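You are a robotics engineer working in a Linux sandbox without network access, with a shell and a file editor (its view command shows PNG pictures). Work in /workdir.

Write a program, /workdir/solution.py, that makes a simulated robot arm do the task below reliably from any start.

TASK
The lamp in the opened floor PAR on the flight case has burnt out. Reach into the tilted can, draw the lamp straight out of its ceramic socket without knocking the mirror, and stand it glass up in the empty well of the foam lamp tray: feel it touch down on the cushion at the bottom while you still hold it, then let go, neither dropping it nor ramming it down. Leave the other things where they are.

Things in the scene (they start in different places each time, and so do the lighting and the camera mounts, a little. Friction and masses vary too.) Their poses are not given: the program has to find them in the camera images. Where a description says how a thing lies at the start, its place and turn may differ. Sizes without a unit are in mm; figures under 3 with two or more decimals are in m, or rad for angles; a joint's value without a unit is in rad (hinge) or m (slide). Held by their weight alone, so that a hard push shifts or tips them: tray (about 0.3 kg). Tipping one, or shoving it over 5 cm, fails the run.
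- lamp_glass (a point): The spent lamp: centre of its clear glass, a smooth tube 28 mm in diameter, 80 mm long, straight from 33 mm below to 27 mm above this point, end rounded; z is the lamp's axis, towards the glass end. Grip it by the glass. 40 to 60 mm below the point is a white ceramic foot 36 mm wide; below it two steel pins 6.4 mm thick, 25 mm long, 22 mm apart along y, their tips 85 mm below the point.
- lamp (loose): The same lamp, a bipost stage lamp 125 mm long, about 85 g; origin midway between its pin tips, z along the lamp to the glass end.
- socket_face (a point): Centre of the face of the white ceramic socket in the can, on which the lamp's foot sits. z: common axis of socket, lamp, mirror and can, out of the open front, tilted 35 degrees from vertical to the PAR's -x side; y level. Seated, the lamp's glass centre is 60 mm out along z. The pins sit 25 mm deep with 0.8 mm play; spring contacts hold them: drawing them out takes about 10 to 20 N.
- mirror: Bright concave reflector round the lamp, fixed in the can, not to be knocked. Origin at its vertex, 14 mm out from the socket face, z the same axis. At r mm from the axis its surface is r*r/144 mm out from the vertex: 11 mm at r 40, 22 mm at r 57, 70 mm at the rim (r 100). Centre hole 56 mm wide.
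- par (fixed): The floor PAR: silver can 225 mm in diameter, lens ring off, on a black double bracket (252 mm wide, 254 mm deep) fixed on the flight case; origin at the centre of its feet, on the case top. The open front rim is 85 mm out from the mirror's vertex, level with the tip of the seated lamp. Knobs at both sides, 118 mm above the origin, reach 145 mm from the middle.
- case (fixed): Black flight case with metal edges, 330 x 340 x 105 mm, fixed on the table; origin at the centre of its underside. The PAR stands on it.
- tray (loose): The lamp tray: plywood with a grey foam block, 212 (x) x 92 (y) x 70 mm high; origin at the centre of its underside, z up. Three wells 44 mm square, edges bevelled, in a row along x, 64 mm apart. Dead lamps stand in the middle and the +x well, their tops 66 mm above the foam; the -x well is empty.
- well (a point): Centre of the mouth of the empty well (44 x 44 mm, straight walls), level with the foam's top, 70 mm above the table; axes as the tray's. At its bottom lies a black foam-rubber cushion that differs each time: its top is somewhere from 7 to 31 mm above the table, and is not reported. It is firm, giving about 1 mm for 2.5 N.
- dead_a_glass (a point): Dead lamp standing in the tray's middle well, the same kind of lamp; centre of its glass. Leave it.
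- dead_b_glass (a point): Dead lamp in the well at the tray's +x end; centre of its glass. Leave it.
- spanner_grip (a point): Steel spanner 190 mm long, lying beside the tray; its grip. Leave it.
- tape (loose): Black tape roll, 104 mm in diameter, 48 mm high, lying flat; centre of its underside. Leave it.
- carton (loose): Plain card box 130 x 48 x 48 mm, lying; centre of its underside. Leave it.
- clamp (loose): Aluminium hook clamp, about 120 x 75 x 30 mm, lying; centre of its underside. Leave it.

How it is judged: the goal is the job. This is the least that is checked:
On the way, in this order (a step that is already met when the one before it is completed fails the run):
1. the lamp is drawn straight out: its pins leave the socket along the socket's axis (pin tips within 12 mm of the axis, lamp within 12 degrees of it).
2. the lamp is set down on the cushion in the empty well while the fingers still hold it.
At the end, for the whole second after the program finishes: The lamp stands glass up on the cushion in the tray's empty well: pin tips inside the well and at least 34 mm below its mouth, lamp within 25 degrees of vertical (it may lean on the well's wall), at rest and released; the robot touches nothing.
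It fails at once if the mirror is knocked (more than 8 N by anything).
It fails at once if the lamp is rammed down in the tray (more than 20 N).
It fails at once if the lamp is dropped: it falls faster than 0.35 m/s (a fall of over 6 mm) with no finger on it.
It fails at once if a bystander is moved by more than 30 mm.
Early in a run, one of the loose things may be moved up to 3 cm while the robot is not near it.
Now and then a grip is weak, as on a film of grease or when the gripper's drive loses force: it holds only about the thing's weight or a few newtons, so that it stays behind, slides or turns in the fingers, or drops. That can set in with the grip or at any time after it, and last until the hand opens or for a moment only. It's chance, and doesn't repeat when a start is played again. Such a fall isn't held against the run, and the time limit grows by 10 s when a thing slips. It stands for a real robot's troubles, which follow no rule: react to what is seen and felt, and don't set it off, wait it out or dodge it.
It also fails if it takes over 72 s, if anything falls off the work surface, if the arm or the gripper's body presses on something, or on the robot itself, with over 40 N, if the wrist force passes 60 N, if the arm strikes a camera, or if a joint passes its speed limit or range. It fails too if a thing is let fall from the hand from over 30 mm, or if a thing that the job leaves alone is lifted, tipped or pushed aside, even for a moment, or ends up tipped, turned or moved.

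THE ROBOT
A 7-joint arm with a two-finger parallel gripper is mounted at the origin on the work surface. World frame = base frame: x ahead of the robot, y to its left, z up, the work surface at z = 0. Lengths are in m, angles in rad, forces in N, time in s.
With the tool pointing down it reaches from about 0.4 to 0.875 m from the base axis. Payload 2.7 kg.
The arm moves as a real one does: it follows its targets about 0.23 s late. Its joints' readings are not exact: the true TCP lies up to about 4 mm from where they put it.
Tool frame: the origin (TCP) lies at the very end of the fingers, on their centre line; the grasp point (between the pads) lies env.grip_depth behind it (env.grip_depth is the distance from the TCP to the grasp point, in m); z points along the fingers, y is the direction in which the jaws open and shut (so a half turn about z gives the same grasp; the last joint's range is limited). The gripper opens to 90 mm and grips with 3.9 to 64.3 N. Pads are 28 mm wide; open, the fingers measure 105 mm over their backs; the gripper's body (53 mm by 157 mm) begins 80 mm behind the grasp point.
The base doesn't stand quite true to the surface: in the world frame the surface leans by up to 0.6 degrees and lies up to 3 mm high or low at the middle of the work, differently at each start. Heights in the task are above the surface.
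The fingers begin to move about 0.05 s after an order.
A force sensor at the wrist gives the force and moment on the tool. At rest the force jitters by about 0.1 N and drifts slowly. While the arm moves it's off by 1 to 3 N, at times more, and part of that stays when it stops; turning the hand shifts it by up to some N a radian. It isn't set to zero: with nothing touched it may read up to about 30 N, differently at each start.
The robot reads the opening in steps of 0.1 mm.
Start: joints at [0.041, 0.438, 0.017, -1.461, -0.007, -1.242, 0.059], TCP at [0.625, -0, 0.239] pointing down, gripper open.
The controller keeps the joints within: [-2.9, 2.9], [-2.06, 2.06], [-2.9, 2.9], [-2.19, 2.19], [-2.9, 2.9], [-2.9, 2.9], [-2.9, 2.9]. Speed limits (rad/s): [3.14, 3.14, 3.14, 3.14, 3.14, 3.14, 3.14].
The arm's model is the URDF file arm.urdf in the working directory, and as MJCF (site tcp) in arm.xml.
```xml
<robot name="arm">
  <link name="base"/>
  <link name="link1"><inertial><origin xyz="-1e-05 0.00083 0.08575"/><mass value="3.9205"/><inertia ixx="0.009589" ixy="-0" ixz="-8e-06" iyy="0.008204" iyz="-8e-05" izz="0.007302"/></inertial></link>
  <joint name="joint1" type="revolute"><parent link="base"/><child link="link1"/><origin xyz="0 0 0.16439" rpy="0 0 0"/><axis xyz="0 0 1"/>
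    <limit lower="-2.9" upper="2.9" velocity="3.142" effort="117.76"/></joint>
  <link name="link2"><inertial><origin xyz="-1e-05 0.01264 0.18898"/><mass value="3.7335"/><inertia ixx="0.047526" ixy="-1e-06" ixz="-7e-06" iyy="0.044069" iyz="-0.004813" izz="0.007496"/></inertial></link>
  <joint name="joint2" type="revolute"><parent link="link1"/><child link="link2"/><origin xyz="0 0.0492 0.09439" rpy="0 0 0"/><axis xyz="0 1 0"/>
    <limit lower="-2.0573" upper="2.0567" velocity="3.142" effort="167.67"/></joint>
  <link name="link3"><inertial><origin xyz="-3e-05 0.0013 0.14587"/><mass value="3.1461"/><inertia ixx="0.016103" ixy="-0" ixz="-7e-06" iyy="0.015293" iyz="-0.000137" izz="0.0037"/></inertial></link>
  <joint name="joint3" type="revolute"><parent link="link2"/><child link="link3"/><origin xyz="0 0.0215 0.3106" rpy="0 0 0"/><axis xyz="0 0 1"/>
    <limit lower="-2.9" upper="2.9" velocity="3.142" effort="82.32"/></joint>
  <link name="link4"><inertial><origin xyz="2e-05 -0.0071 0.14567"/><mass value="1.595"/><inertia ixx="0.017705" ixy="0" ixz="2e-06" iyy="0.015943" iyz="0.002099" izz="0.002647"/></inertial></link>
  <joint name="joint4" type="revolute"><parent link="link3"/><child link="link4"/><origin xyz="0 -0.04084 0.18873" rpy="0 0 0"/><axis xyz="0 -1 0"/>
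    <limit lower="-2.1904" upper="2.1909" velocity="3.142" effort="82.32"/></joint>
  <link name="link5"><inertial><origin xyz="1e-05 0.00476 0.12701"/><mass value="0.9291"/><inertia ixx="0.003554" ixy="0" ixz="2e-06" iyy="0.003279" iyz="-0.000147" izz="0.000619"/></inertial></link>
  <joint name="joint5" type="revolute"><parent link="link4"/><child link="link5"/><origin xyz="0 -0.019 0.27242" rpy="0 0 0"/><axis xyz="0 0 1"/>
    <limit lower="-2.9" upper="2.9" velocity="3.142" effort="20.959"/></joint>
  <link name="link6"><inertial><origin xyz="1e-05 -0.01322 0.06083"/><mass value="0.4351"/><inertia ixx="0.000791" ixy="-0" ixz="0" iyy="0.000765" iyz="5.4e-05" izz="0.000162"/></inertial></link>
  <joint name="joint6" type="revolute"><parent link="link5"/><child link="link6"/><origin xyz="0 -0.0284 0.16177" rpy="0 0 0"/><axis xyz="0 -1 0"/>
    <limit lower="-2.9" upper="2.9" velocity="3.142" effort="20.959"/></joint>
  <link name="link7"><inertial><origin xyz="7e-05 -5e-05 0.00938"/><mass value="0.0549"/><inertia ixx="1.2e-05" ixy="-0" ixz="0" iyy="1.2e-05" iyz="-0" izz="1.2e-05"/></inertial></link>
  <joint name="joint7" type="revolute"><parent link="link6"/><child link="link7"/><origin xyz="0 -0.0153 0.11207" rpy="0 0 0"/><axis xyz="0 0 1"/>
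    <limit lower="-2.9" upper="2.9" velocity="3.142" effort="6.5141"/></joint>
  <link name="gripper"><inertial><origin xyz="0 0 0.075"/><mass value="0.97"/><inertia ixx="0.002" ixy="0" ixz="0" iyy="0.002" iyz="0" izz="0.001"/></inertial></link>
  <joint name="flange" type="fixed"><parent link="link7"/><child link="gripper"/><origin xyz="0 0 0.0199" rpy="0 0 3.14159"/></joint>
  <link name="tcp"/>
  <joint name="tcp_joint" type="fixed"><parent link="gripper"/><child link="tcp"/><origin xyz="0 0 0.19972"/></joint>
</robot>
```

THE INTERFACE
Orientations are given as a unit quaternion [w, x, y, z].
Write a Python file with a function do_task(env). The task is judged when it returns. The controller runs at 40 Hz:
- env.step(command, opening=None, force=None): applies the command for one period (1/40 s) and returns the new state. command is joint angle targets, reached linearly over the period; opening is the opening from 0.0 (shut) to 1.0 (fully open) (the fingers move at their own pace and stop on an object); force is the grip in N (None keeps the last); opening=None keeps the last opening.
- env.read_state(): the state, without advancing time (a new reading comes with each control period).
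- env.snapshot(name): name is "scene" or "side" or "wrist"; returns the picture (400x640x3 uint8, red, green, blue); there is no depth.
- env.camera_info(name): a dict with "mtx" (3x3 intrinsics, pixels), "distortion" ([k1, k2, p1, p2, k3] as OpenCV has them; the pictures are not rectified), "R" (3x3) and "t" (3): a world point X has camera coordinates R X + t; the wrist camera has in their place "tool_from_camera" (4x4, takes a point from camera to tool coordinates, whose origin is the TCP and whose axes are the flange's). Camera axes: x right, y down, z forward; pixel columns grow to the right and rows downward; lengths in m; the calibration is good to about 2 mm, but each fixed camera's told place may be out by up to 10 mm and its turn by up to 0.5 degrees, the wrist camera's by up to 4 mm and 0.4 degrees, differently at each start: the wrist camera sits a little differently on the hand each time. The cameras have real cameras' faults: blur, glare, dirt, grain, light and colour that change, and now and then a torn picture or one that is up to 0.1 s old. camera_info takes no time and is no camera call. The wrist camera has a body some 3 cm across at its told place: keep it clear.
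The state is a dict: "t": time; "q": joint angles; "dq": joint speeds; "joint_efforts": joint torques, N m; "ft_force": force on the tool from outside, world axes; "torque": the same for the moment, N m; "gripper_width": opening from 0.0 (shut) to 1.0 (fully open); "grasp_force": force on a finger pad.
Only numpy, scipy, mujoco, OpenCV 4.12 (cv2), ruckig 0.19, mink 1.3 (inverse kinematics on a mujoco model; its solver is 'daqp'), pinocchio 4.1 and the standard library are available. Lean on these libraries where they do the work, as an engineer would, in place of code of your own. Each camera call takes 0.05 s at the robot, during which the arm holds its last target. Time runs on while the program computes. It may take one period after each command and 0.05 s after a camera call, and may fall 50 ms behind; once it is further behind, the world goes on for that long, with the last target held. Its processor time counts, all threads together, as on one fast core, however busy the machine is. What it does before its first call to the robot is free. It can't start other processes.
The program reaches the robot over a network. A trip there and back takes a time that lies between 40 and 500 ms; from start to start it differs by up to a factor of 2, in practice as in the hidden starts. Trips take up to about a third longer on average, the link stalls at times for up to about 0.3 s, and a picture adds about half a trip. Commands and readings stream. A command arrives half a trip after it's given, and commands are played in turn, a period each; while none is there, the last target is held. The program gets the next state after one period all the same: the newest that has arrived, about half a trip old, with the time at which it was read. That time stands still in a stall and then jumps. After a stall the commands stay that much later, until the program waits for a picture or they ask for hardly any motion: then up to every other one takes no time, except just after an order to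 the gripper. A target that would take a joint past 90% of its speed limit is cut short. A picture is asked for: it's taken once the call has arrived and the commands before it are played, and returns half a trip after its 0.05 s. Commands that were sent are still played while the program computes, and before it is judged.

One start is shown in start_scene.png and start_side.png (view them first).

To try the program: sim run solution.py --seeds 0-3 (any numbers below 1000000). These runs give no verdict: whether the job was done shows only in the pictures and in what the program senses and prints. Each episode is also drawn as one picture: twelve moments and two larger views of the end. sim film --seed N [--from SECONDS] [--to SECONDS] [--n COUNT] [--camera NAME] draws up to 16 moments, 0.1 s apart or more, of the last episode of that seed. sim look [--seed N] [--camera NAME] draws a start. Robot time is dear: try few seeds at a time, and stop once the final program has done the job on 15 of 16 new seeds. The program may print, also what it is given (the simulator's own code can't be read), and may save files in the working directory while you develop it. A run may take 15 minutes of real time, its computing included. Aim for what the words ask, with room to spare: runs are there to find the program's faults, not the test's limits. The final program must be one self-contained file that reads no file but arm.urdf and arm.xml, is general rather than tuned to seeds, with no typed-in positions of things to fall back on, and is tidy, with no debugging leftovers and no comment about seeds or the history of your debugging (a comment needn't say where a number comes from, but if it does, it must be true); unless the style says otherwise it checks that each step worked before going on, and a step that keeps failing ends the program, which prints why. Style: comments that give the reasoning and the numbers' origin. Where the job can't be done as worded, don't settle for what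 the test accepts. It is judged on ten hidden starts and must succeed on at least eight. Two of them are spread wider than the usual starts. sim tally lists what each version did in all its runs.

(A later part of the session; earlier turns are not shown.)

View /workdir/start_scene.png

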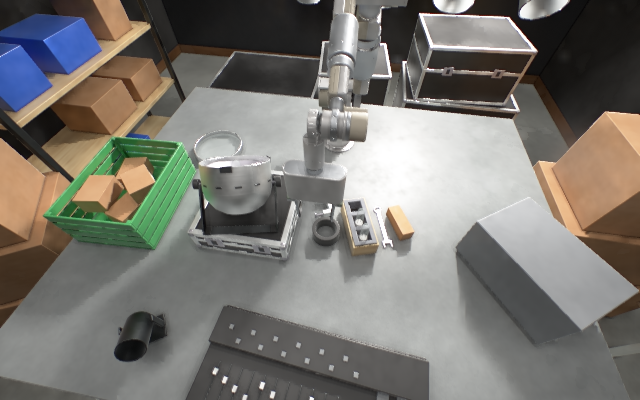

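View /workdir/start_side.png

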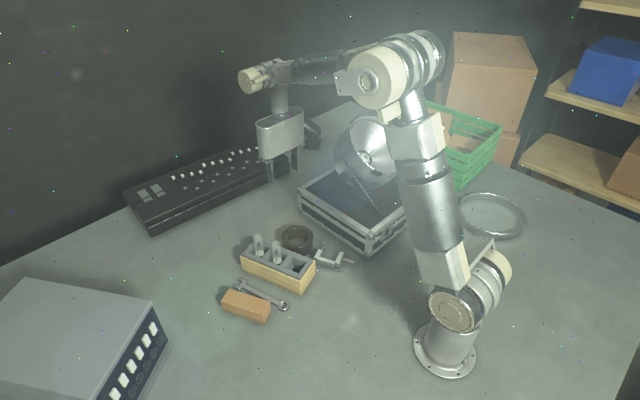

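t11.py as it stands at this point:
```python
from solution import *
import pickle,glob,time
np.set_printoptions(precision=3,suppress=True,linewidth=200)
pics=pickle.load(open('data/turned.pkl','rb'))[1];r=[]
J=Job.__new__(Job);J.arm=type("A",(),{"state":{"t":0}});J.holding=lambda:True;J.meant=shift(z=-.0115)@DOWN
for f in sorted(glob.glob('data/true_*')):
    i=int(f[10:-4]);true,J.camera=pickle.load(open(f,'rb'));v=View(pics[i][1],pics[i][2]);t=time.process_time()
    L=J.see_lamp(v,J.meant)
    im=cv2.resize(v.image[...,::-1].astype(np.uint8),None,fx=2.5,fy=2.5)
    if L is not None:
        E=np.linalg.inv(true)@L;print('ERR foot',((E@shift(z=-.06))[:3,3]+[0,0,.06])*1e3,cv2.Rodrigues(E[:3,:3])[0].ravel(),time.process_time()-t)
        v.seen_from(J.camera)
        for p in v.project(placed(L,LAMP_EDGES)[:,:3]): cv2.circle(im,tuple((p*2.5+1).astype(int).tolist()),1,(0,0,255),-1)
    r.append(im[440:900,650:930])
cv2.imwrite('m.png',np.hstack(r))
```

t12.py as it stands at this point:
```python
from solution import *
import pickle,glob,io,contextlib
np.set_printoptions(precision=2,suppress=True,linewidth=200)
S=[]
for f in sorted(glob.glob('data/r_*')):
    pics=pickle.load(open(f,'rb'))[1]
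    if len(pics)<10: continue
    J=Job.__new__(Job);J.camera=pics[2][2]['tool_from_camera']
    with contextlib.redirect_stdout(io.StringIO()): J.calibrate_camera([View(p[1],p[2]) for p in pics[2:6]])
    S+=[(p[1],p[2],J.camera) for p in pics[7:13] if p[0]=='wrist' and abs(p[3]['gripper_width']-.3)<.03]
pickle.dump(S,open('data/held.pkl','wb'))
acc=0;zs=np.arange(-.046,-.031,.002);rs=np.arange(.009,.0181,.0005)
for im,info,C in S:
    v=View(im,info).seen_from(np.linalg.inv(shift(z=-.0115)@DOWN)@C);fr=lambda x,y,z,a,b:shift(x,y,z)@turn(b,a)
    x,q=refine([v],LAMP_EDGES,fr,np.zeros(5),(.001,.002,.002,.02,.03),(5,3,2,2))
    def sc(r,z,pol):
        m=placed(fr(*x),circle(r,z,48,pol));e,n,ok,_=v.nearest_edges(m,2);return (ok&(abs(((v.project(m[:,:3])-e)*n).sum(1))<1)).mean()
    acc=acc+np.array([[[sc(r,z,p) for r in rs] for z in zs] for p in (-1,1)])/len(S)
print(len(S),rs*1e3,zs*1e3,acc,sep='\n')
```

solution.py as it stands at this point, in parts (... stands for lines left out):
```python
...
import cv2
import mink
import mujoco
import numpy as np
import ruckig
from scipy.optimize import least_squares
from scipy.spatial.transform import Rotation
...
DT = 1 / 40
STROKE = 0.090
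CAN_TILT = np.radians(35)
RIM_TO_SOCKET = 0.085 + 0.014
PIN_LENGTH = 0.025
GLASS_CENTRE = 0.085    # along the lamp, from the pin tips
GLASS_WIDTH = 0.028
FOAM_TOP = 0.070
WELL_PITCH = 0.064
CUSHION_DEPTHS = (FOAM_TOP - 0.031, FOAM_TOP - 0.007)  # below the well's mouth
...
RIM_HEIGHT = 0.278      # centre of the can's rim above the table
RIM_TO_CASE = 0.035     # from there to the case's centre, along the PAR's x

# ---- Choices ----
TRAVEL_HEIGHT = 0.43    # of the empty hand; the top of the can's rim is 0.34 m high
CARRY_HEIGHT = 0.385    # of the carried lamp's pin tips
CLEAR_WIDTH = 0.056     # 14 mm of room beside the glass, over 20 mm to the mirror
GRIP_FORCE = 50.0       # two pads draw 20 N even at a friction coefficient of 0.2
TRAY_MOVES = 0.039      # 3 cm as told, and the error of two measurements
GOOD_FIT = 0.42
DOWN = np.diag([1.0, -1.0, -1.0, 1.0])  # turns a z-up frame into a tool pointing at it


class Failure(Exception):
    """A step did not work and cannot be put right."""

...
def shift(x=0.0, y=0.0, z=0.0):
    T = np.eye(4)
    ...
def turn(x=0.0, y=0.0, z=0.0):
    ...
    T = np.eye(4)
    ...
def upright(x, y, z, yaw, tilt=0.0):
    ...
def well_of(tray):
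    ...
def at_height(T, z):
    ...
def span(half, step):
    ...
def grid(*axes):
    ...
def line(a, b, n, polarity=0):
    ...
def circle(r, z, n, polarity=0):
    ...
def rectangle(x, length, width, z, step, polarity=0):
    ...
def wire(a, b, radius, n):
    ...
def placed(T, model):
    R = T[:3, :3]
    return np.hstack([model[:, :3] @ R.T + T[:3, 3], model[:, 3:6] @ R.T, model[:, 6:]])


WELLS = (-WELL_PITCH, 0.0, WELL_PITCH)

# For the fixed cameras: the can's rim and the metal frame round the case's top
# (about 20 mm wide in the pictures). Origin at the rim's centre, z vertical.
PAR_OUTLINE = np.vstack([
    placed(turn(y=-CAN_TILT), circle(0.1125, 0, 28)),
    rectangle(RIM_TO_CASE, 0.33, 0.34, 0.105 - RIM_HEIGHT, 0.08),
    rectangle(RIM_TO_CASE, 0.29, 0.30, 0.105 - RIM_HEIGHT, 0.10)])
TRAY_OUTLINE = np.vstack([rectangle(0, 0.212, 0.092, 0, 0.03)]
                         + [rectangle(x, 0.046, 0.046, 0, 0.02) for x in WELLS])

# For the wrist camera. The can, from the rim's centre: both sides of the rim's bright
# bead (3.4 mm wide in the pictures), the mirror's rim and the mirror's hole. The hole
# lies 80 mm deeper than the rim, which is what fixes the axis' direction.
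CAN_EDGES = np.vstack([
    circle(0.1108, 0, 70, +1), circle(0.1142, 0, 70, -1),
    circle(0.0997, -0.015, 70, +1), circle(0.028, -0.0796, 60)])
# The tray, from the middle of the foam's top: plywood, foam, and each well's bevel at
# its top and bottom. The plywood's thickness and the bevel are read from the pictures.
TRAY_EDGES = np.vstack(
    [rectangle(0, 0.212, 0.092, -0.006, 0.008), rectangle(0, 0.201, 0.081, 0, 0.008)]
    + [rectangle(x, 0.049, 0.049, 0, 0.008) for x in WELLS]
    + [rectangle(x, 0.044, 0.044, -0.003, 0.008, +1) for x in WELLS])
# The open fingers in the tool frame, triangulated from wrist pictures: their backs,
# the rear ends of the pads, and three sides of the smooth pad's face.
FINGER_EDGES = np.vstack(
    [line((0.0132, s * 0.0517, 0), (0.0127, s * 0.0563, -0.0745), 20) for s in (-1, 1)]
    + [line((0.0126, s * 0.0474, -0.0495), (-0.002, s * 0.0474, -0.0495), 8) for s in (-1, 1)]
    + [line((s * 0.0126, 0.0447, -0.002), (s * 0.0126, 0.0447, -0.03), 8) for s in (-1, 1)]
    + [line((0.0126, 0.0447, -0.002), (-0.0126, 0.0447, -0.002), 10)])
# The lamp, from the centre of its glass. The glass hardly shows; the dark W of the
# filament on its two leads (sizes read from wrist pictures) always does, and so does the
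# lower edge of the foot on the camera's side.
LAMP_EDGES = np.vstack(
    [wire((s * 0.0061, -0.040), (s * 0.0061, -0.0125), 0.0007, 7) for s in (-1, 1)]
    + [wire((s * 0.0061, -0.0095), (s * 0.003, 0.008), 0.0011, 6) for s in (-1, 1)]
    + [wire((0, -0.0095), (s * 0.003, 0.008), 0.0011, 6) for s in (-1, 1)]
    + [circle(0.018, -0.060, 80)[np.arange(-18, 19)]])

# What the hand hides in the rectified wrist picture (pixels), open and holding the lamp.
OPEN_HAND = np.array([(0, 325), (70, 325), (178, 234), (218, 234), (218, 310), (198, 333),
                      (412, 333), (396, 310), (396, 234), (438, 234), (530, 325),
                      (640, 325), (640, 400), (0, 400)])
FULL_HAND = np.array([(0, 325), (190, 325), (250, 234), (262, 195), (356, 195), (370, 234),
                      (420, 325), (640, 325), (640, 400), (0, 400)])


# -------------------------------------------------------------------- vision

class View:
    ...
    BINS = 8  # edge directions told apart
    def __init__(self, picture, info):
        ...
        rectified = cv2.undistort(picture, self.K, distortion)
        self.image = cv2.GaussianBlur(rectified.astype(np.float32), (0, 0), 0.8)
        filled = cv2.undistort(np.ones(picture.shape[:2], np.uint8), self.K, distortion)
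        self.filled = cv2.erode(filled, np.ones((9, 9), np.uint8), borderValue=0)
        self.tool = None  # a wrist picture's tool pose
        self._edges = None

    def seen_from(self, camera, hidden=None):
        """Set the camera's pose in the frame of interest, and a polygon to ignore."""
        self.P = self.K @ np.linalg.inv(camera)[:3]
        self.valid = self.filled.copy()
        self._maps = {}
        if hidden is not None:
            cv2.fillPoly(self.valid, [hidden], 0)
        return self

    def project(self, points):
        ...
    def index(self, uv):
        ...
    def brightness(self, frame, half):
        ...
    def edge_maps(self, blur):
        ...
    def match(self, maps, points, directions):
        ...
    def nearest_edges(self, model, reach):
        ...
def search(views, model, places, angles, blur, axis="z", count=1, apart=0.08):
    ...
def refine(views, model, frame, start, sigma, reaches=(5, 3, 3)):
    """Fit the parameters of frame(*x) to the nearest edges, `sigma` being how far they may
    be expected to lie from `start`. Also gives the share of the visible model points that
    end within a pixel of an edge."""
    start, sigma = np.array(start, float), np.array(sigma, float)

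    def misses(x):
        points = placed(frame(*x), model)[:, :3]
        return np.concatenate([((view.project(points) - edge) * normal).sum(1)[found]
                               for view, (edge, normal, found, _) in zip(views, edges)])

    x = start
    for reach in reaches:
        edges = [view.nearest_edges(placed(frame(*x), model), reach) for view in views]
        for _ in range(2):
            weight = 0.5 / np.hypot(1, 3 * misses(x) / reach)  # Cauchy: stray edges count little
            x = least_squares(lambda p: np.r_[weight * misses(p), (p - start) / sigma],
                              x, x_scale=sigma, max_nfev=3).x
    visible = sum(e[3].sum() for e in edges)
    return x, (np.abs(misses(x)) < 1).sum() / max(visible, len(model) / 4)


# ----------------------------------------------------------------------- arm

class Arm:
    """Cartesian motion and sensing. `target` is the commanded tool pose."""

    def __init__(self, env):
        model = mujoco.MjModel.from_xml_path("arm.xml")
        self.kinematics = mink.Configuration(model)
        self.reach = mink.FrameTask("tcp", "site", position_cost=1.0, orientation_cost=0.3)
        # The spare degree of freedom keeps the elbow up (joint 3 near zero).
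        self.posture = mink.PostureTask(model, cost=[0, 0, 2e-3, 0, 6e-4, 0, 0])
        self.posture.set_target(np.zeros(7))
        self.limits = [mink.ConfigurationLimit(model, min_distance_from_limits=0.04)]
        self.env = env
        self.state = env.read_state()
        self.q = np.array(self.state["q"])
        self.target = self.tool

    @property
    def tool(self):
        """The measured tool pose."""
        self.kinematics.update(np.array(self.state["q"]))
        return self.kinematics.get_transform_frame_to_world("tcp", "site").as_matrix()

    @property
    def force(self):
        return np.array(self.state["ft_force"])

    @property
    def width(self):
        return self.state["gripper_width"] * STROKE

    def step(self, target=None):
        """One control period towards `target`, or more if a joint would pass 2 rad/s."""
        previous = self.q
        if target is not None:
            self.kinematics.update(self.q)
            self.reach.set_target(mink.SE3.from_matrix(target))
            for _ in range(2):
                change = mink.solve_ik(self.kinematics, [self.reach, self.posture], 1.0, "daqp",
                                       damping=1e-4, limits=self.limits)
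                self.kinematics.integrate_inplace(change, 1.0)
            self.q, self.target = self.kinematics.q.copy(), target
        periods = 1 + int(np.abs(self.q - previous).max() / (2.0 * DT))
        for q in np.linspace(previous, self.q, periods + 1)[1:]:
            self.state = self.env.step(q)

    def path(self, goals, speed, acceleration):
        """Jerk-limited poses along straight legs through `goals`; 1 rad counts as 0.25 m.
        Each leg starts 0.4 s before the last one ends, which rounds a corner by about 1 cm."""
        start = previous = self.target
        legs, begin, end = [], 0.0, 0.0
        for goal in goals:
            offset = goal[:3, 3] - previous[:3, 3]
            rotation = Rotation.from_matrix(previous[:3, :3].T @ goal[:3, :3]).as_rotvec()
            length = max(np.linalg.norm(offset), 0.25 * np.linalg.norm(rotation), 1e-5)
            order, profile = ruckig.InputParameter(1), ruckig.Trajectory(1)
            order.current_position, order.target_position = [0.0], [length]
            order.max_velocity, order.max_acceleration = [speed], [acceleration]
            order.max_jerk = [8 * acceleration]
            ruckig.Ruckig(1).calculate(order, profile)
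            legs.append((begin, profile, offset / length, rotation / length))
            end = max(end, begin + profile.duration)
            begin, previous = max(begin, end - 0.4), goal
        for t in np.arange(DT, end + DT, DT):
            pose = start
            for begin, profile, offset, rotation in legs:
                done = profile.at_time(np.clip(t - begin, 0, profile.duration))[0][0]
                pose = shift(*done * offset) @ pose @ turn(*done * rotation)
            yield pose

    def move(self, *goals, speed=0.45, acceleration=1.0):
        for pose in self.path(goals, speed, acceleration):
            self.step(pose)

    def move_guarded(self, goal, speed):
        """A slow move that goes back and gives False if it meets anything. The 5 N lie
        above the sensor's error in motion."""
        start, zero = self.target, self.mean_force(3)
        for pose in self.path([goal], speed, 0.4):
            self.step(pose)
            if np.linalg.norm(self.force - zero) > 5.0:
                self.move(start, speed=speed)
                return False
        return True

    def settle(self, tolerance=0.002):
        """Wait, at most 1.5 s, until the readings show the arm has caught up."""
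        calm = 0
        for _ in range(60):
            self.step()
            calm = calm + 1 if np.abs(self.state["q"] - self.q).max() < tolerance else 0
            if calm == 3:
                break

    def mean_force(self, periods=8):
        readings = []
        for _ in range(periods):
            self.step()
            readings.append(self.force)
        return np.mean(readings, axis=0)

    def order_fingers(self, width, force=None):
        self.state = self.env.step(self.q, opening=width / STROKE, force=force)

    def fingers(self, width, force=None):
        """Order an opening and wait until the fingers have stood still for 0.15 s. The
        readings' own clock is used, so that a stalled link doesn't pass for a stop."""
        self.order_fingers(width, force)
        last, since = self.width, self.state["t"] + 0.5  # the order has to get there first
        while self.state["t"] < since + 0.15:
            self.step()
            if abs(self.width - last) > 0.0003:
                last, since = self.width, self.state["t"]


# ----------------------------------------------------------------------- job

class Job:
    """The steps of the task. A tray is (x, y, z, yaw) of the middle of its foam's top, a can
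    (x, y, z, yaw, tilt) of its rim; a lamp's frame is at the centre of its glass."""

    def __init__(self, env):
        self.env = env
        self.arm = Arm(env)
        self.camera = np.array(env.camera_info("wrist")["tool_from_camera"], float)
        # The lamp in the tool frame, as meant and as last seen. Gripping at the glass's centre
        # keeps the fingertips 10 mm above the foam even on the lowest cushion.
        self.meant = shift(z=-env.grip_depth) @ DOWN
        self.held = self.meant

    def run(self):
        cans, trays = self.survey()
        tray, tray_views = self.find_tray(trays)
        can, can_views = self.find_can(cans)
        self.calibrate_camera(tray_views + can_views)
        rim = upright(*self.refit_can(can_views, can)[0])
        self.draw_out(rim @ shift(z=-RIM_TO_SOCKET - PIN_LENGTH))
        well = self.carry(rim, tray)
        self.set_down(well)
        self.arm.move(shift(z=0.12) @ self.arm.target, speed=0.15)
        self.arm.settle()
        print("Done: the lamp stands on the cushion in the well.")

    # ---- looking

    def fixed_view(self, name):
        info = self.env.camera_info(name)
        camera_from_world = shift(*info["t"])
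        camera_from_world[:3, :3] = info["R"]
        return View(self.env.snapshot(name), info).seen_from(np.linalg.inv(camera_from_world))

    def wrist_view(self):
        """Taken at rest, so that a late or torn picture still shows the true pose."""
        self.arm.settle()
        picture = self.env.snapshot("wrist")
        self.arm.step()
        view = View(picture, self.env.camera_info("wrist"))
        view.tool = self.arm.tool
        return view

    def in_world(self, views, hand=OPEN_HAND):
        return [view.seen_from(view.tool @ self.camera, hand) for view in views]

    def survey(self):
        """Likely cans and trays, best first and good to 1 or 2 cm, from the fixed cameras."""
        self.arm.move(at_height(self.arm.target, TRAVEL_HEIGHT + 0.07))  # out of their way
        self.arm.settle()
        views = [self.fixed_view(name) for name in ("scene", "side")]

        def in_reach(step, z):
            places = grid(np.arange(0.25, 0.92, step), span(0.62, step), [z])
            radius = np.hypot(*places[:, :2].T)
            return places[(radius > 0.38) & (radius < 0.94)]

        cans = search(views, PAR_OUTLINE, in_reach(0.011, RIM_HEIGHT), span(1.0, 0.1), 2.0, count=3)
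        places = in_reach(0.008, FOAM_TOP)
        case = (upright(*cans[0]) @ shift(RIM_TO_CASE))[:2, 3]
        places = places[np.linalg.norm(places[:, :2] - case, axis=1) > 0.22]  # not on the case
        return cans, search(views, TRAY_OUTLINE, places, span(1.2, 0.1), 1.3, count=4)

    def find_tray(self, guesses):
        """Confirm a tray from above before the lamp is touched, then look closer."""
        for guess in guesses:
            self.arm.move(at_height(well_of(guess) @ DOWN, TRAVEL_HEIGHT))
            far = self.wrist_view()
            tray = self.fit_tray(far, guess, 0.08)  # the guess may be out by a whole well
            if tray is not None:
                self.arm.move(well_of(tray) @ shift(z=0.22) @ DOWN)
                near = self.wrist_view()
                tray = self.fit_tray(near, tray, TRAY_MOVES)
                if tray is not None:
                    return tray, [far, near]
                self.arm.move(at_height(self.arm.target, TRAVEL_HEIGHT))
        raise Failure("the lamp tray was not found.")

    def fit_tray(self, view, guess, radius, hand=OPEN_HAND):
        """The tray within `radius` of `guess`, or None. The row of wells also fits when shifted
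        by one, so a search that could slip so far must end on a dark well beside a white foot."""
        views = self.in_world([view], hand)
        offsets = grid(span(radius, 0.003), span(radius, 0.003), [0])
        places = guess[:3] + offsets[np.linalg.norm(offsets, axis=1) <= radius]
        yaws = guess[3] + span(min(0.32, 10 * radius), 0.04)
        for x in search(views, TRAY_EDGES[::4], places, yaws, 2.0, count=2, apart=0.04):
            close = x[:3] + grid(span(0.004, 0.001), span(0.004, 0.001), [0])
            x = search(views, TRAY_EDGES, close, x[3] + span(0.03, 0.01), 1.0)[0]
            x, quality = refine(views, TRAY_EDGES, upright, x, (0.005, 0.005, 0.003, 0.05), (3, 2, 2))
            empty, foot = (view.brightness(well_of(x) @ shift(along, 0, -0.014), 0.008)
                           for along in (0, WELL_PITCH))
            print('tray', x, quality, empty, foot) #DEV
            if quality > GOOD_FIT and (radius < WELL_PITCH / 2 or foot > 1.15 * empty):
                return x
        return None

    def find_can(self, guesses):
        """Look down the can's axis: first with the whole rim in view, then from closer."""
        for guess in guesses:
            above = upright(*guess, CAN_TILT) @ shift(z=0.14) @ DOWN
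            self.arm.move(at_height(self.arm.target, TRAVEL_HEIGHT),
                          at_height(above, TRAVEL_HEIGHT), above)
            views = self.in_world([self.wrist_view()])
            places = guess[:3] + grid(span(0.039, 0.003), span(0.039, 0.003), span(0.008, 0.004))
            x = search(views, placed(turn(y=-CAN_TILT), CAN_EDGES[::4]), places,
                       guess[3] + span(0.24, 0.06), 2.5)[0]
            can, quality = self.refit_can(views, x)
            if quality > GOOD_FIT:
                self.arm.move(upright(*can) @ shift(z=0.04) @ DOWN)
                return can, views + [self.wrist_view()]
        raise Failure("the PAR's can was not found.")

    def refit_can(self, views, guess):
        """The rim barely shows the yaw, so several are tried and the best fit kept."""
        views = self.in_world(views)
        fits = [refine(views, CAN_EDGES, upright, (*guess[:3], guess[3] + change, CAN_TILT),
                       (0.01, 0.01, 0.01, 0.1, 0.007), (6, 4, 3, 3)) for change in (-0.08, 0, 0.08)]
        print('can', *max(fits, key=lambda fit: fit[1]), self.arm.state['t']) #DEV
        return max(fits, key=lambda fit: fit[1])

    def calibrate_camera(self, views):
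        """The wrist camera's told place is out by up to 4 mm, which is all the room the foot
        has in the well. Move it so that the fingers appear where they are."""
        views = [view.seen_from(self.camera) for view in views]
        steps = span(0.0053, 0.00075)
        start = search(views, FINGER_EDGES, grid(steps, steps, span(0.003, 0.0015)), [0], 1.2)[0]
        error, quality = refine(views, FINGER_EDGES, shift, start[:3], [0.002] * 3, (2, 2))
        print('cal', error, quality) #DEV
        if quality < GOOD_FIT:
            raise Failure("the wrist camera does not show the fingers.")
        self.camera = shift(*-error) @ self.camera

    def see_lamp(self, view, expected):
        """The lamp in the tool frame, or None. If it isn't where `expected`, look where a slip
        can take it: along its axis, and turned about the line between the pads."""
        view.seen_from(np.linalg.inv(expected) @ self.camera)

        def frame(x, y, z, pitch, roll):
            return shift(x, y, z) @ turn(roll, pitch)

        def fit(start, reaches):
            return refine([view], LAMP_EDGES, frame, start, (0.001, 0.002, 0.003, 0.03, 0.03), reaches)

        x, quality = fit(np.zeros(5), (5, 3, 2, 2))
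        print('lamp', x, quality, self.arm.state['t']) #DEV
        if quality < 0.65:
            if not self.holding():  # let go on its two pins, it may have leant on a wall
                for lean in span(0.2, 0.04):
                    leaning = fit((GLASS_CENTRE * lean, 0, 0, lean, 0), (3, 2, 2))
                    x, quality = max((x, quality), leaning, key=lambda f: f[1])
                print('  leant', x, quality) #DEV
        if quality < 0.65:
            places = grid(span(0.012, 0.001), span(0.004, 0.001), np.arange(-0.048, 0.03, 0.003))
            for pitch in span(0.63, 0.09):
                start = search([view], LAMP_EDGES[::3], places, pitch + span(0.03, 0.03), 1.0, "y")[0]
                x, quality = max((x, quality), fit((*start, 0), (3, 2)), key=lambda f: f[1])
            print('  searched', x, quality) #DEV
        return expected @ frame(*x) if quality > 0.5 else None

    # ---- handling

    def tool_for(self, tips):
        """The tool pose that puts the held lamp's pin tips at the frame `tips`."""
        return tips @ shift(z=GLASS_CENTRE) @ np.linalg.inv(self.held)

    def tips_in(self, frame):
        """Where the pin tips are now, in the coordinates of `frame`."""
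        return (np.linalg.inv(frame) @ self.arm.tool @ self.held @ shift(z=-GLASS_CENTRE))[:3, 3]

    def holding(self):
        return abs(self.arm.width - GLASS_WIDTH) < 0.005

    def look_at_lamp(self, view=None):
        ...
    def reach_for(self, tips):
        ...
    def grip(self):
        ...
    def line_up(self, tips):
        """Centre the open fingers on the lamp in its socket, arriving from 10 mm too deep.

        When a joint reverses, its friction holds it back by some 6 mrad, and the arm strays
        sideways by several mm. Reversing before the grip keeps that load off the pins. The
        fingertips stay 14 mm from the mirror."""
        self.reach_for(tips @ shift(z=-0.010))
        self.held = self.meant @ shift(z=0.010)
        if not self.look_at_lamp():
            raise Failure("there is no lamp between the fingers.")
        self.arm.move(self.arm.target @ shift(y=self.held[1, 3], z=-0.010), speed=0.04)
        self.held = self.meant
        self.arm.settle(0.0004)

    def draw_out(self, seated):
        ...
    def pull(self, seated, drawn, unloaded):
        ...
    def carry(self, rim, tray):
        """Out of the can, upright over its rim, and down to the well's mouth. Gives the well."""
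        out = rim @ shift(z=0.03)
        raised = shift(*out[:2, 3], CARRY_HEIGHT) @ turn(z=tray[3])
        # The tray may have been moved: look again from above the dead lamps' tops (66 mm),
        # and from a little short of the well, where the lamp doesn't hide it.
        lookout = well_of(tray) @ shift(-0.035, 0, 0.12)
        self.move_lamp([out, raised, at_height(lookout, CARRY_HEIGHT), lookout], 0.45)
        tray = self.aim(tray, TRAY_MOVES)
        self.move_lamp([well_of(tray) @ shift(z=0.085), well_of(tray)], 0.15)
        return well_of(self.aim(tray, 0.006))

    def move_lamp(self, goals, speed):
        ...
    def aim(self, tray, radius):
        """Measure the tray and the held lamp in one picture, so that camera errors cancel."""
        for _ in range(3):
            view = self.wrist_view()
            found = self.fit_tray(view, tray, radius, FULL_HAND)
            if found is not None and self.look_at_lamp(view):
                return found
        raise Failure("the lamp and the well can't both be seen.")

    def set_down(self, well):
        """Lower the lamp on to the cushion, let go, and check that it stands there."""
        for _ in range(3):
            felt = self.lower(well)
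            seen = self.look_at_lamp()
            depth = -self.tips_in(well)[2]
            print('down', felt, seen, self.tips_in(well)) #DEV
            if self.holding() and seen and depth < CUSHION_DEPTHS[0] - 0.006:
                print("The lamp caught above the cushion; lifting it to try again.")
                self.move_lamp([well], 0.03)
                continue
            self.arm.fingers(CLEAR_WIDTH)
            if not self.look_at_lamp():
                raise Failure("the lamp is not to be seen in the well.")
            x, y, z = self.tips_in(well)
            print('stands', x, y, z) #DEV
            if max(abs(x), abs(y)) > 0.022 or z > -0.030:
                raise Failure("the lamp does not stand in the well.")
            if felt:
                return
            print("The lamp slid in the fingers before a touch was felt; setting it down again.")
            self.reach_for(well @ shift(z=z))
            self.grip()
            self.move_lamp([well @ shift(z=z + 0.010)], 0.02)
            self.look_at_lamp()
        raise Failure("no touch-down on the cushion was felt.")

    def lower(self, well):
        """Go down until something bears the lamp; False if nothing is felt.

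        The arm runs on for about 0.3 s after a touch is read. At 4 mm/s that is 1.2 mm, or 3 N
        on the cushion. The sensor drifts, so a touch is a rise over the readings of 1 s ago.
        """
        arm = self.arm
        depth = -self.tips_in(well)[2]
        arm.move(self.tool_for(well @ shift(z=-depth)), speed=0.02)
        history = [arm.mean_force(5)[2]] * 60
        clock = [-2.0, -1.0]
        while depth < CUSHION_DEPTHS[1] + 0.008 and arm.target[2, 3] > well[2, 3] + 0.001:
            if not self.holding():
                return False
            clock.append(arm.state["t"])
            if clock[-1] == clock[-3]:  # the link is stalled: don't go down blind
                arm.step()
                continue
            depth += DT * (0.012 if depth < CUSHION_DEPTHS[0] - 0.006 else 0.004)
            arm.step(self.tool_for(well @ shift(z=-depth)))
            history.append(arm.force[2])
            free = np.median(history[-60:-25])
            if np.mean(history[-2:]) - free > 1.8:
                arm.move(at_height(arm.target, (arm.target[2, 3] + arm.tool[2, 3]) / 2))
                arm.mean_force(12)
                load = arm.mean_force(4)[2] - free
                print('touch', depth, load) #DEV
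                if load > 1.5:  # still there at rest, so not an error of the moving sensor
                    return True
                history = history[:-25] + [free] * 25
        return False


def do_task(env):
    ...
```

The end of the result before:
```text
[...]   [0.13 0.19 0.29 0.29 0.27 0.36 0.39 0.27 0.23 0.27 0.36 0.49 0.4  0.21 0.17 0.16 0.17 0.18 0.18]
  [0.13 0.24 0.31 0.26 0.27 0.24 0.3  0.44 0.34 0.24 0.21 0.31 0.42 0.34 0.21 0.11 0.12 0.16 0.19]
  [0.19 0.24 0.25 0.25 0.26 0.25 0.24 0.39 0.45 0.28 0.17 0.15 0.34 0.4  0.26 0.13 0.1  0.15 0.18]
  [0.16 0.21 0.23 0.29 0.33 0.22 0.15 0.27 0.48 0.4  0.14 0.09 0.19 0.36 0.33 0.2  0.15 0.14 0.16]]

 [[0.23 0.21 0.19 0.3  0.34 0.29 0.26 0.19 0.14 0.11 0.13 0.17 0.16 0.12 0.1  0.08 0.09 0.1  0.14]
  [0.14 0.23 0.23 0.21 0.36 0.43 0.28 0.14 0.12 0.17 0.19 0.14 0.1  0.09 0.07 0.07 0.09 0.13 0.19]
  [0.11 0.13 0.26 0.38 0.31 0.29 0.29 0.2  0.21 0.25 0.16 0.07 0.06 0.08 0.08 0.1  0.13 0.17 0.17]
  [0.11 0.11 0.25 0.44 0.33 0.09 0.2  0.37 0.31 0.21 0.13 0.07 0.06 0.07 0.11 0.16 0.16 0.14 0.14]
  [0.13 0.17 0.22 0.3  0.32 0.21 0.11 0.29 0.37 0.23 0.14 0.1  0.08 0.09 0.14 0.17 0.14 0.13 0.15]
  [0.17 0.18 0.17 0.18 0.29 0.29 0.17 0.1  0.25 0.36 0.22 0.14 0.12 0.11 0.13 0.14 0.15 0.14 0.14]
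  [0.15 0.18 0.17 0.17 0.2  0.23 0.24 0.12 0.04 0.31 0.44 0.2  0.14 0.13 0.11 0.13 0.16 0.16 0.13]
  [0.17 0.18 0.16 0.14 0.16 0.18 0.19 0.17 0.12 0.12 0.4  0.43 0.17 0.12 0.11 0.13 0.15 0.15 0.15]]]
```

```bash
cd /workdir; python3 - <<'E'
s=open('solution.py').read()
a=s.index('# The lamp, from the centre');b=s.index('\n# What the hand hides')
s=s[:a]+'''# The lamp, from the centre of its glass. The glass hardly shows; the dark W of the
# filament on its two leads (sizes fitted to wrist pictures) always does. The foot adds its
# lower edge on the camera's side and the ring where the glass begins.
FILAMENT_EDGES = np.vstack(
    [wire((s * 0.0061, -0.040), (s * 0.0061, -0.0125), 0.0007, 6) for s in (-1, 1)]
    + [wire((s * 0.0061, -0.0095), (s * 0.003, 0.008), 0.0011, 5) for s in (-1, 1)]
    + [wire((0, -0.0095), (s * 0.003, 0.008), 0.0011, 5) for s in (-1, 1)])
FOOT_EDGES = np.vstack([circle(0.018, -0.060, 100)[np.arange(-23, 24)],
                        circle(0.014, -0.040, 40, -1)])
LAMP_EDGES = np.vstack([FILAMENT_EDGES, FOOT_EDGES])
'''+s[b:]
a=s.index('    def see_lamp(self');b=s.index('    # ---- handling')
s=s[:a]+'''    def see_lamp(self, view, expected):
        """The lamp in the tool frame, or None. Unless it is plainly where `expected`, look where
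        it can have gone: along its axis, and turned between the pads or leaning on its pins."""
        camera = np.linalg.inv(expected) @ self.camera
        view.seen_from(camera)
        pivot = shift(z=0.0 if self.holding() else -GLASS_CENTRE)

        def frame(x, y, z, pitch, roll=0.0):
            return pivot @ turn(roll, pitch) @ np.linalg.inv(pivot) @ shift(x, y, z)

        def edges(pitch):
            """The filament is left out where the camera would see it edge on."""
            x, _, z = (np.linalg.inv(frame(0, 0, 0, pitch)) @ camera)[:3, 3]
            if abs(x) < 0.08 * z:
                return FOOT_EDGES
            return np.vstack([placed(turn(z=np.pi * (x < 0)), FILAMENT_EDGES), FOOT_EDGES])

        def fit(place, pitch):
            x, quality = refine([view], edges(pitch), frame, (*place, pitch, 0),
                                (0.0007, 0.002, 0.003, 0.03, 0.03), (4, 2, 2))
            # Of two fits that are about as good, believe the one nearer to `expected`.
            return quality - 0.15 * abs(x[3]) - 10 * abs(x[0]) - 2 * abs(x[2]), tuple(x)

        merit, x = fit((0, 0, 0), 0)
        print('lamp', np.array(x), merit, self.arm.state['t']) #DEV
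        if merit < 0.68:
            places = grid(span(0.003, 0.001), span(0.004, 0.001), np.arange(-0.05, 0.03, 0.0015))
            for pitch in span(0.6 if self.holding() else 0.24, 0.04):
                T = frame(0, 0, 0, pitch)
                place = search([view], placed(T, edges(pitch)[::3]), places @ T[:3, :3].T, [0], 1.0)[0]
                merit, x = max((merit, x), fit(place[:3] @ T[:3, :3], pitch))
            print('  searched', np.array(x), merit) #DEV
        return expected @ frame(*x) if merit > GOOD_FIT else None

'''+s[b:]
open('solution.py','w').write(s)
E
cat >> t11.py <<'E'
import io,contextlib
S=pickle.load(open('data/held.pkl','rb'));rng=np.random.default_rng(0);Q=[];ER=[]
for im,info,J.camera in S:
    v=View(im,info);b=io.StringIO()
    with contextlib.redirect_stdout(b):
        L0=J.see_lamp(v,J.meant)
        if L0 is None: Q.append(0);continue
        sl,p=rng.uniform(0,.03),rng.choice([0,rng.uniform(-.3,.3)])
        L=J.see_lamp(v,L0@shift(z=sl)@turn(y=p))
    Q.append(float(b.getvalue().split('\n')[0].split()[-2]))
    ER.append([99]*3 if L is None else ((np.linalg.inv(L0)@L@shift(z=-.06))[:3,3]+[0,0,.06])*1e3)
print(np.sort(Q));print(np.sort(abs(np.array(ER)),0).T[:,::-1][:,:15])
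E
python3 t11.py
```

```text
lamp [ 0.    -0.    -0.001  0.006 -0.006] 0.33531782312108316 0
  searched [ 0.002 -0.001 -0.007  0.018  0.001] 0.8397807591261426
ERR foot [ 0.676 -0.427  5.278] [0.001 0.018 0.   ] 0.7420106150000001
lamp [ 0.    -0.    -0.    -0.006  0.009] 0.25612257642712793 0
  searched [ 0.001 -0.    -0.025  0.008 -0.   ] 0.8585863634501424
ERR foot [ 0.103 -0.443  2.628] [-0.001  0.008  0.   ] 0.6974147829999999
lamp [ 0.     0.    -0.003  0.019 -0.002] 0.5129568126625621 0
  searched [0.002 0.    0.001 0.167 0.003] 0.9047808317451228
ERR foot [1.18  0.293 6.409] [0.003 0.017 0.   ] 0.6867754060000002
lamp [ 0.     0.    -0.001 -0.002 -0.   ] 0.289137650789036 0
  searched [ 0.002  0.001 -0.001  0.356  0.003] 0.6975675733438419
ERR foot [1.382 0.895 8.752] [0.003 0.006 0.001] 0.6988443049999997
lamp [ 0.    -0.001  0.    -0.     0.017] 0.2638775827596042 0
  searched [ 0.001  0.001 -0.004  0.564  0.005] 0.4914907128589889
ERR foot [ 0.043  1.551 10.668] [0.005 0.014 0.001] 0.6896157010000001
lamp [-0.    -0.     0.001  0.003  0.003] 0.2879600856547559 0
  searched [-0.    -0.    -0.019 -0.116 -0.002] 0.8191824373407544
ERR foot [-0.426 -0.576  1.39 ] [-0.002  0.003 -0.   ] 0.6910643029999992
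[0.541 0.554 0.625 0.646 0.673 0.705 0.718 0.723 0.732 0.739 0.753 0.764 0.765 0.774 0.776 0.777 0.781 0.784 0.785 0.787 0.792 0.795 0.796 0.797 0.797 0.797 0.799 0.799 0.802 0.805 0.805 0.805 0.811
 0.811 0.811 0.812 0.816 0.819 0.823 0.824 0.824 0.825 0.835 0.835 0.836 0.838 0.844 0.844 0.845 0.845 0.845 0.851 0.897]
[[1.366 1.067 1.06  1.004 0.949 0.938 0.88  0.868 0.839 0.836 0.795 0.758 0.732 0.699 0.667]
 [0.169 0.145 0.126 0.126 0.111 0.109 0.103 0.103 0.102 0.087 0.082 0.079 0.078 0.077 0.072]
 [6.03  5.761 5.256 5.255 5.253 4.999 4.753 4.644 4.094 4.013 3.927 3.916 3.784 3.56  3.487]]
```

```bash
cd /workdir; python3 - <<'E'
s=open('solution.py').read()
def rep(a,b):
    global s
    assert s.count(a)==1,(s.count(a),a)
    s=s.replace(a,b)
rep('''        self.kinematics = mink.Configuration(model)
''','''        model.joint("joint3").range = -0.7, 0.7  # the elbow must never swing down to the PAR
        self.kinematics = mink.Configuration(model)
''')
rep('cost=[0, 0, 2e-3, 0, 6e-4, 0, 0]','cost=[0, 0, 4e-3, 0, 1e-3, 0, 0]')
a=s.index('    def step(self, target');b=s.index('        periods = 1 +')
s=s[:a]+'''    def solve(self, target, iterations):
        """Joint angles for a tool pose, found from the present ones."""
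        self.kinematics.update(self.q)
        self.reach.set_target(mink.SE3.from_matrix(target))
        for _ in range(iterations):
            change = mink.solve_ik(self.kinematics, [self.reach, self.posture], 1.0, "daqp",
                                   damping=1e-4, limits=self.limits)
            self.kinematics.integrate_inplace(change, 0.2 / max(0.2, np.abs(change).max()))
        return self.kinematics.q.copy()

    def cramped(self, target):
        """Whether the pose folds the elbow to within 0.09 rad of its stop (2.19)."""
        return abs(self.solve(target, 20)[3]) > 2.10

    def step(self, target=None):
        """One control period towards `target`, or more if a joint would pass 2 rad/s."""
        previous = self.q
        if target is not None:
            self.q, self.target = self.solve(target, 2), target
            if np.linalg.norm(self.reach.compute_error(self.kinematics)[:3]) > 0.02:
                raise Failure("a pose on the way is out of the arm's reach.")
'''+s[b:]
rep('''        # The lamp in the tool frame, as meant and as last seen. Gripping at the glass's centre
        # keeps the fingertips 10 mm above the foam even on the lowest cushion.
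        self.meant = shift(z=-env.grip_depth) @ DOWN
        self.held = self.meant
''','''        self.meant = self.held = None  # the lamp in the tool frame, as planned and as last seen
''')
rep('''        self.draw_out(rim @ shift(z=-RIM_TO_SOCKET - PIN_LENGTH))
''','''        seated = rim @ shift(z=-RIM_TO_SOCKET - PIN_LENGTH)
        self.plan_grasp(seated, well_of(tray))
        self.draw_out(seated)
''')
rep('''            above = upright(*guess, CAN_TILT) @ shift(z=0.14) @ DOWN
''','''            above = self.facing(upright(*guess, CAN_TILT), 0.14)
''')
rep('upright(*can) @ shift(z=0.04) @ DOWN','self.facing(upright(*can), 0.04)')
rep('''    def refit_can(''','''    def facing(self, rim, distance):
        """A tool pose that points at the rim's centre, as near to the axis as the elbow allows."""
        for pitch in PITCHES:
            pose = rim @ turn(y=pitch) @ shift(z=distance) @ DOWN
            if not self.arm.cramped(pose):
                break
        return pose

    def refit_can(''')
rep('''    def tool_for(''','''    def plan_grasp(self, seated, well):
        """Grip at the glass's centre, which keeps the fingertips above the foam even on the lowest
        cushion, with the jaws level, so that they later open across the row of wells. The hand is
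        in line with the lamp unless the base is too close for that: then it pitches outwards."""
        stations = (seated, seated @ shift(z=0.08), seated @ shift(z=0.16),
                    well @ shift(z=-CUSHION_DEPTHS[1]))
        for pitch in PITCHES:
            self.meant = self.held = shift(z=-self.env.grip_depth) @ turn(y=pitch) @ DOWN
            if not any(self.arm.cramped(self.tool_for(tips)) for tips in stations):
                print('pitch', pitch) #DEV
                return
        raise Failure("the PAR or the tray is too close to the arm's base.")

    def tool_for(''')
rep('''        self.arm.move(self.arm.target @ shift(y=self.held[1, 3], z=-0.010), speed=0.04)
        self.held = self.meant
''','''        aside, self.held = self.held[1, 3], self.meant
        self.arm.move(self.tool_for(tips) @ shift(y=aside), speed=0.04)
''')
rep('''        lookout = well_of(tray) @ shift(-0.035, 0, 0.12)
        self.move_lamp([out, raised, at_height(lookout, CARRY_HEIGHT), lookout], 0.45)
''','''        # A pitched hand looks back at the well, so it stands that much farther out.
        sin_pitch = -self.held[0, 2]
        lookout = well_of(tray) @ shift(-0.035 + (0.12 + GLASS_CENTRE) * sin_pitch, 0, 0.12)
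        across = within(at_height(lookout, CARRY_HEIGHT), 0.55)
        self.move_lamp([out, raised, across, lookout], 0.45)
''')
rep('self.arm.move(at_height(well_of(guess) @ DOWN, TRAVEL_HEIGHT))','self.arm.move(within(at_height(well_of(guess) @ DOWN, TRAVEL_HEIGHT), 0.74))')
rep('''def span(''','''def within(T, radius):
    """The frame drawn in to at most `radius` from the base's axis: high up, the reach is short."""
    excess = max(0.0, 1 - radius / np.hypot(*T[:2, 3]))
    return shift(*-excess * T[:2, 3]) @ T


def span(''')
rep('GOOD_FIT = 0.42','PITCHES = np.arange(0, 0.55, 0.04)  # of the hand against the lamp\'s axis, best first\nGOOD_FIT = 0.42')
a=s.index('FULL_HAND = ');b=s.index('\n\n# ----',a)
s=s[:a]+'''SHUT_HAND = np.array([(0, 325), (190, 325), (250, 234), (370, 234), (420, 325), (640, 325),
                      (640, 400), (0, 400)])
'''+s[b:]
rep('open and holding the lamp','open and shut on the lamp')
rep('''hidden=None):
        """Set the camera's pose in the frame of interest, and a polygon to ignore."""''','''hidden=()):
        """Set the camera's pose in the frame of interest, and polygons to ignore."""''')
rep('''        if hidden is not None:
            cv2.fillPoly(self.valid, [hidden], 0)''','''        for polygon in hidden:
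            cv2.fillPoly(self.valid, [polygon], 0)''')
rep('''    def in_world(self, views, hand=OPEN_HAND):
        return [view.seen_from(view.tool @ self.camera, hand) for view in views]''','''    def in_world(self, views):
        """Place wrist views in the world, blanking out the hand and what it holds."""
        hidden = [OPEN_HAND]
        if self.held is not None:
            body = np.vstack([circle(0.021, z, 12) for z in (-0.06, 0.02)])
            outline = views[0].seen_from(self.camera).project(placed(self.held, body)[:, :3])
            hidden = [SHUT_HAND, cv2.convexHull(outline.astype(np.int32))]
        return [view.seen_from(view.tool @ self.camera, hidden) for view in views]''')
rep('radius, hand=OPEN_HAND)','radius)');rep('self.in_world([view], hand)','self.in_world([view])');rep('radius, FULL_HAND)','radius)')
rep('seen and depth < CUSHION_DEPTHS[0] - 0.006','seen and depth < PIN_LENGTH + 0.006')
rep('''        clock = [-2.0, -1.0]
''','''        # After a slip the lamp's place along its axis is known to about 10 mm only.
        slipped = np.abs((self.held - self.meant) @ [0, 0, -GLASS_CENTRE, 1]).max() > 0.005
        slow_from = CUSHION_DEPTHS[0] - (0.014 if slipped else 0.006)
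        clock = [-2.0, -1.0]
''')
rep('0.012 if depth < CUSHION_DEPTHS[0] - 0.006 else','0.012 if depth < slow_from else')
open('solution.py','w').write(s)
E
cat > t13.py <<'E'
from solution import *
import io,contextlib
np.set_printoptions(precision=2,suppress=True,linewidth=200)
class Env:
    grip_depth=.0115
    def __init__(s): s.Q=[np.array([0.041,0.438,0.017,-1.461,-0.007,-1.242,0.059])]
    def read_state(s): return dict(t=len(s.Q)*DT,q=s.Q[-1],ft_force=np.zeros(3),gripper_width=.3)
    def step(s,q,**k): s.Q.append(q); return s.read_state()
    def camera_info(s,n): return {'tool_from_camera':np.eye(4)}
rng=np.random.default_rng(1)
for k in range(45):
    sg=rng.choice([-1,1]);can=np.r_[rng.choice([.37,.41,.5,.68]),sg*rng.uniform(.13,.38),.278,rng.uniform(-.45,.45)];tray=np.r_[rng.choice([.44,.6,.74]),-sg*rng.uniform(.13,.38),.07,rng.uniform(-.55,.55)]
    e=Env();J=Job(e);a=J.arm;J.aim=lambda t,r:t;msg='ok'
    try:
      with contextlib.redirect_stdout(io.StringIO()):
        st='tray';a.move(at_height(a.target,.5));a.move(within(at_height(well_of(tray)@DOWN,TRAVEL_HEIGHT),.74));a.move(well_of(tray)@shift(z=.22)@DOWN)
        st='can';rim=upright(*can,CAN_TILT);ab=J.facing(rim,.14);a.move(at_height(a.target,TRAVEL_HEIGHT),at_height(ab,TRAVEL_HEIGHT),ab);a.move(J.facing(rim,.04))
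        st='grasp';se=rim@shift(z=-.124);J.plan_grasp(se,well_of(tray));a.move(J.tool_for(se@shift(z=.065)));a.move(J.tool_for(se));e1=np.linalg.norm((a.tool-a.target)[:3,3])
        st='carry';w=J.carry(rim,tray);a.move(J.tool_for(w@shift(z=-.063)));e2=np.linalg.norm((a.tool-a.target)[:3,3])
      msg='pitch %.2f err %.1f %.1f'%(-J.held[0,2],e1*1e3,e2*1e3)
    except Failure as f: msg=st+' '+str(f)
    Q=np.array(e.Q);print(can[[0,1,3]],tray[[0,1,3]],abs(Q).max(0),abs(Q[:,3]).min().round(2),(abs(np.diff(Q,axis=0)).max()*40).round(1),msg)
E
python3 t13.py
```

```text
[ 0.5  -0.37 -0.32] [ 0.74  0.21 -0.08] [0.76 0.73 0.12 1.91 0.43 1.85 0.68] 0.75 1.8 pitch -0.00 err 0.0 0.0
[0.41 0.23 0.04] [ 0.74 -0.14  0.28] [0.97 0.84 0.22 2.1  0.5  1.91 1.14] 0.81 1.8 pitch 0.24 err 0.0 0.0
[0.5  0.21 0.26] [ 0.44 -0.24 -0.4 ] [0.6  0.44 0.17 2.09 0.3  1.85 0.81] 0.87 1.5 pitch 0.08 err 0.0 0.0
[ 0.41 -0.18 -0.21] [ 0.6   0.32 -0.24] [0.61 0.72 0.23 2.09 0.21 1.91 0.85] 0.87 1.6 pitch 0.28 err 0.0 0.0
[ 0.41 -0.38  0.42] [ 0.44  0.27 -0.25] [1.2  0.44 0.32 2.03 0.69 1.85 1.74] 0.87 2.0 pitch -0.00 err 0.0 0.0
[0.5  0.37 0.01] [ 0.44 -0.16  0.14] [1.06 0.44 0.2  2.13 0.67 1.85 1.34] 0.87 1.7 pitch 0.08 err 0.0 0.0
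[ 0.68 -0.28  0.38] [ 0.6   0.26 -0.04] [0.69 0.63 0.05 1.7  0.61 1.86 1.24] 0.64 1.7 pitch -0.00 err 0.0 0.0
[ 0.41 -0.29  0.32] [ 0.44  0.28 -0.26] [1.11 0.44 0.42 2.01 0.73 1.85 1.61] 0.87 2.0 pitch -0.00 err 0.0 0.0
[ 0.68 -0.26  0.01] [0.74 0.17 0.35] [0.51 0.71 0.05 1.65 0.42 1.85 0.71] 0.72 1.9 pitch -0.00 err 0.0 0.0
[ 0.37  0.33 -0.28] [ 0.74 -0.33 -0.34] [1.35 0.8  0.19 2.1  0.77 1.85 1.86] 0.58 1.6 pitch -0.00 err 0.0 0.0
[ 0.37 -0.34  0.33] [ 0.74  0.25 -0.25] [1.25 0.76 0.18 1.92 0.71 1.85 1.72] 0.66 2.0 pitch -0.00 err 0.0 0.0
[0.68 0.29 0.2 ] [ 0.44 -0.34 -0.24] [0.67 0.62 0.09 1.97 0.38 1.85 0.68] 0.67 2.0 pitch -0.00 err 0.0 0.0
[ 0.37 -0.29  0.27] [ 0.74  0.17 -0.02] [1.19 0.71 0.2  2.03 0.73 1.85 1.64] 0.81 2.0 pitch -0.00 err 0.0 0.0
[0.41 0.24 0.08] [ 0.74 -0.14  0.19] [0.96 0.84 0.21 2.1  0.49 1.92 1.1 ] 0.82 1.7 pitch 0.24 err 0.0 0.0
[ 0.68 -0.34  0.35] [0.44 0.19 0.3 ] [0.76 0.74 0.1  2.13 0.58 1.96 1.23] 0.46 1.9 pitch 0.04 err 0.0 0.0
[ 0.68  0.34 -0.39] [ 0.44 -0.34 -0.37] [0.85 0.7  0.11 1.98 0.68 1.91 1.45] 0.52 1.9 pitch -0.00 err 0.0 0.0
[ 0.41 -0.21  0.17] [ 0.74  0.23 -0.54] [0.89 0.82 0.29 2.09 0.62 1.85 1.28] 0.62 2.0 pitch 0.12 err 0.0 0.0
[ 0.5  -0.24 -0.35] [ 0.44  0.29 -0.13] [0.76 0.44 0.18 2.09 0.24 1.85 0.89] 0.87 1.8 pitch 0.04 err 0.0 0.0
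[ 0.5  -0.29 -0.06] [0.74 0.29 0.34] [0.78 0.77 0.13 1.95 0.6  1.85 1.  ] 0.64 1.5 pitch -0.00 err 0.0 0.0
[ 0.41  0.27 -0.27] [ 0.6  -0.38 -0.28] [1.2  0.69 0.26 2.09 0.7  1.85 1.68] 0.87 1.8 pitch 0.12 err 0.0 0.0
[ 0.41 -0.15 -0.22] [ 0.74  0.3  -0.41] [0.5  0.98 0.16 2.09 0.23 1.94 0.91] 0.47 1.7 pitch 0.31 err 0.0 0.0
[0.37 0.24 0.15] [ 0.6  -0.24  0.1 ] [0.96 0.7  0.29 2.11 0.4  1.98 0.99] 0.87 1.6 pitch 0.31 err 0.0 0.0
[ 0.68 -0.31 -0.12] [ 0.44  0.22 -0.43] [0.72 0.64 0.09 2.07 0.35 1.87 1.15] 0.63 2.0 pitch -0.00 err 0.0 0.0
[ 0.37 -0.2  -0.17] [0.44 0.21 0.08] [0.58 0.56 0.32 2.1  0.18 1.98 0.49] 0.87 1.4 pitch 0.35 err 0.0 0.0
[ 0.68 -0.32  0.26] [0.74 0.28 0.46] [0.72 0.76 0.03 1.46 0.59 1.9  1.15] 0.55 1.8 pitch -0.00 err 0.0 0.0
[ 0.68  0.26 -0.38] [ 0.74 -0.25 -0.32] [0.75 0.75 0.05 1.62 0.7  1.85 1.39] 0.71 1.8 pitch -0.00 err 0.0 0.0
[ 0.37 -0.26  0.26] [0.74 0.32 0.03] [1.14 0.8  0.28 2.1  0.73 1.85 1.58] 0.59 2.0 pitch -0.00 err 0.0 0.0
[ 0.68 -0.37 -0.09] [0.44 0.2  0.38] [0.65 0.83 0.09 2.09 0.4  2.07 0.83] 0.28 2.0 pitch 0.08 err 0.0 0.0
[ 0.37  0.31 -0.28] [ 0.74 -0.19  0.38] [1.34 0.77 0.21 2.08 0.68 1.85 1.8 ] 0.74 2.0 pitch 0.08 err 0.0 0.0
[ 0.5  -0.37  0.11] [0.6  0.3  0.02] [1.   0.57 0.14 1.76 0.68 1.85 1.33] 0.87 1.6 pitch -0.00 err 0.0 0.0
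[0.41 0.23 0.4 ] [ 0.74 -0.38  0.28] [0.67 1.07 0.19 2.09 0.2  1.96 0.77] 0.32 1.9 pitch 0.28 err 0.0 0.0
[ 0.68 -0.29 -0.11] [0.6  0.23 0.  ] [0.5  0.62 0.06 1.75 0.34 1.86 0.56] 0.66 2.0 pitch -0.00 err 0.0 0.0
[ 0.37 -0.25  0.42] [ 0.74  0.32 -0.06] [1.16 0.8  0.24 2.05 0.72 1.85 1.72] 0.59 2.0 pitch -0.00 err 0.0 0.0
[ 0.5  -0.36 -0.43] [0.44 0.21 0.55] [0.66 0.44 0.13 2.06 0.21 1.85 1.05] 0.87 1.4 pitch 0.12 err 0.0 0.0
[ 0.41 -0.34  0.1 ] [ 0.44  0.29 -0.15] [1.12 0.44 0.39 2.01 0.72 1.85 1.45] 0.87 2.0 pitch -0.00 err 0.0 0.0
[ 0.68  0.14 -0.05] [ 0.74 -0.22 -0.03] [0.42 0.73 0.04 1.83 0.47 1.85 0.74] 0.74 2.0 pitch -0.00 err 0.0 0.0
[0.37 0.19 0.06] [ 0.44 -0.33  0.12] [0.8  0.58 0.37 2.1  0.32 2.   0.9 ] 0.87 1.6 pitch 0.39 err 0.0 0.0
[ 0.41 -0.31  0.09] [0.74 0.2  0.31] [1.08 0.72 0.17 2.   0.72 1.85 1.41] 0.78 1.5 pitch -0.00 err 0.0 0.0
[0.41 0.15 0.42] [ 0.6  -0.32  0.03] [0.5  0.76 0.14 2.11 0.19 1.98 0.53] 0.87 1.4 pitch 0.31 err 0.0 0.0
[ 0.68  0.14 -0.28] [ 0.6  -0.3   0.08] [0.53 0.58 0.06 1.79 0.66 1.85 1.15] 0.86 1.9 pitch -0.00 err 0.0 0.0
[ 0.37  0.37 -0.31] [ 0.74 -0.17  0.24] [1.38 0.72 0.15 2.   0.75 1.85 1.89] 0.79 1.9 pitch -0.00 err 0.0 0.0
[ 0.68  0.16 -0.41] [ 0.44 -0.17 -0.34] [0.61 0.56 0.1  2.12 0.64 1.88 1.29] 0.75 1.8 pitch 0.08 err 0.0 0.0
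[0.5  0.24 0.41] [ 0.44 -0.33  0.19] [0.69 0.44 0.19 2.09 0.2  1.85 0.88] 0.87 1.8 pitch 0.04 err 0.0 0.0
[ 0.5   0.36 -0.43] [ 0.74 -0.16 -0.15] [1.13 0.7  0.06 1.79 0.73 1.85 1.77] 0.82 1.7 pitch -0.00 err 0.0 0.0
[ 0.37 -0.28 -0.22] [ 0.6   0.2  -0.44] [0.84 0.61 0.37 2.1  0.41 1.85 0.9 ] 0.87 1.7 pitch 0.20 err 0.0 0.0
```

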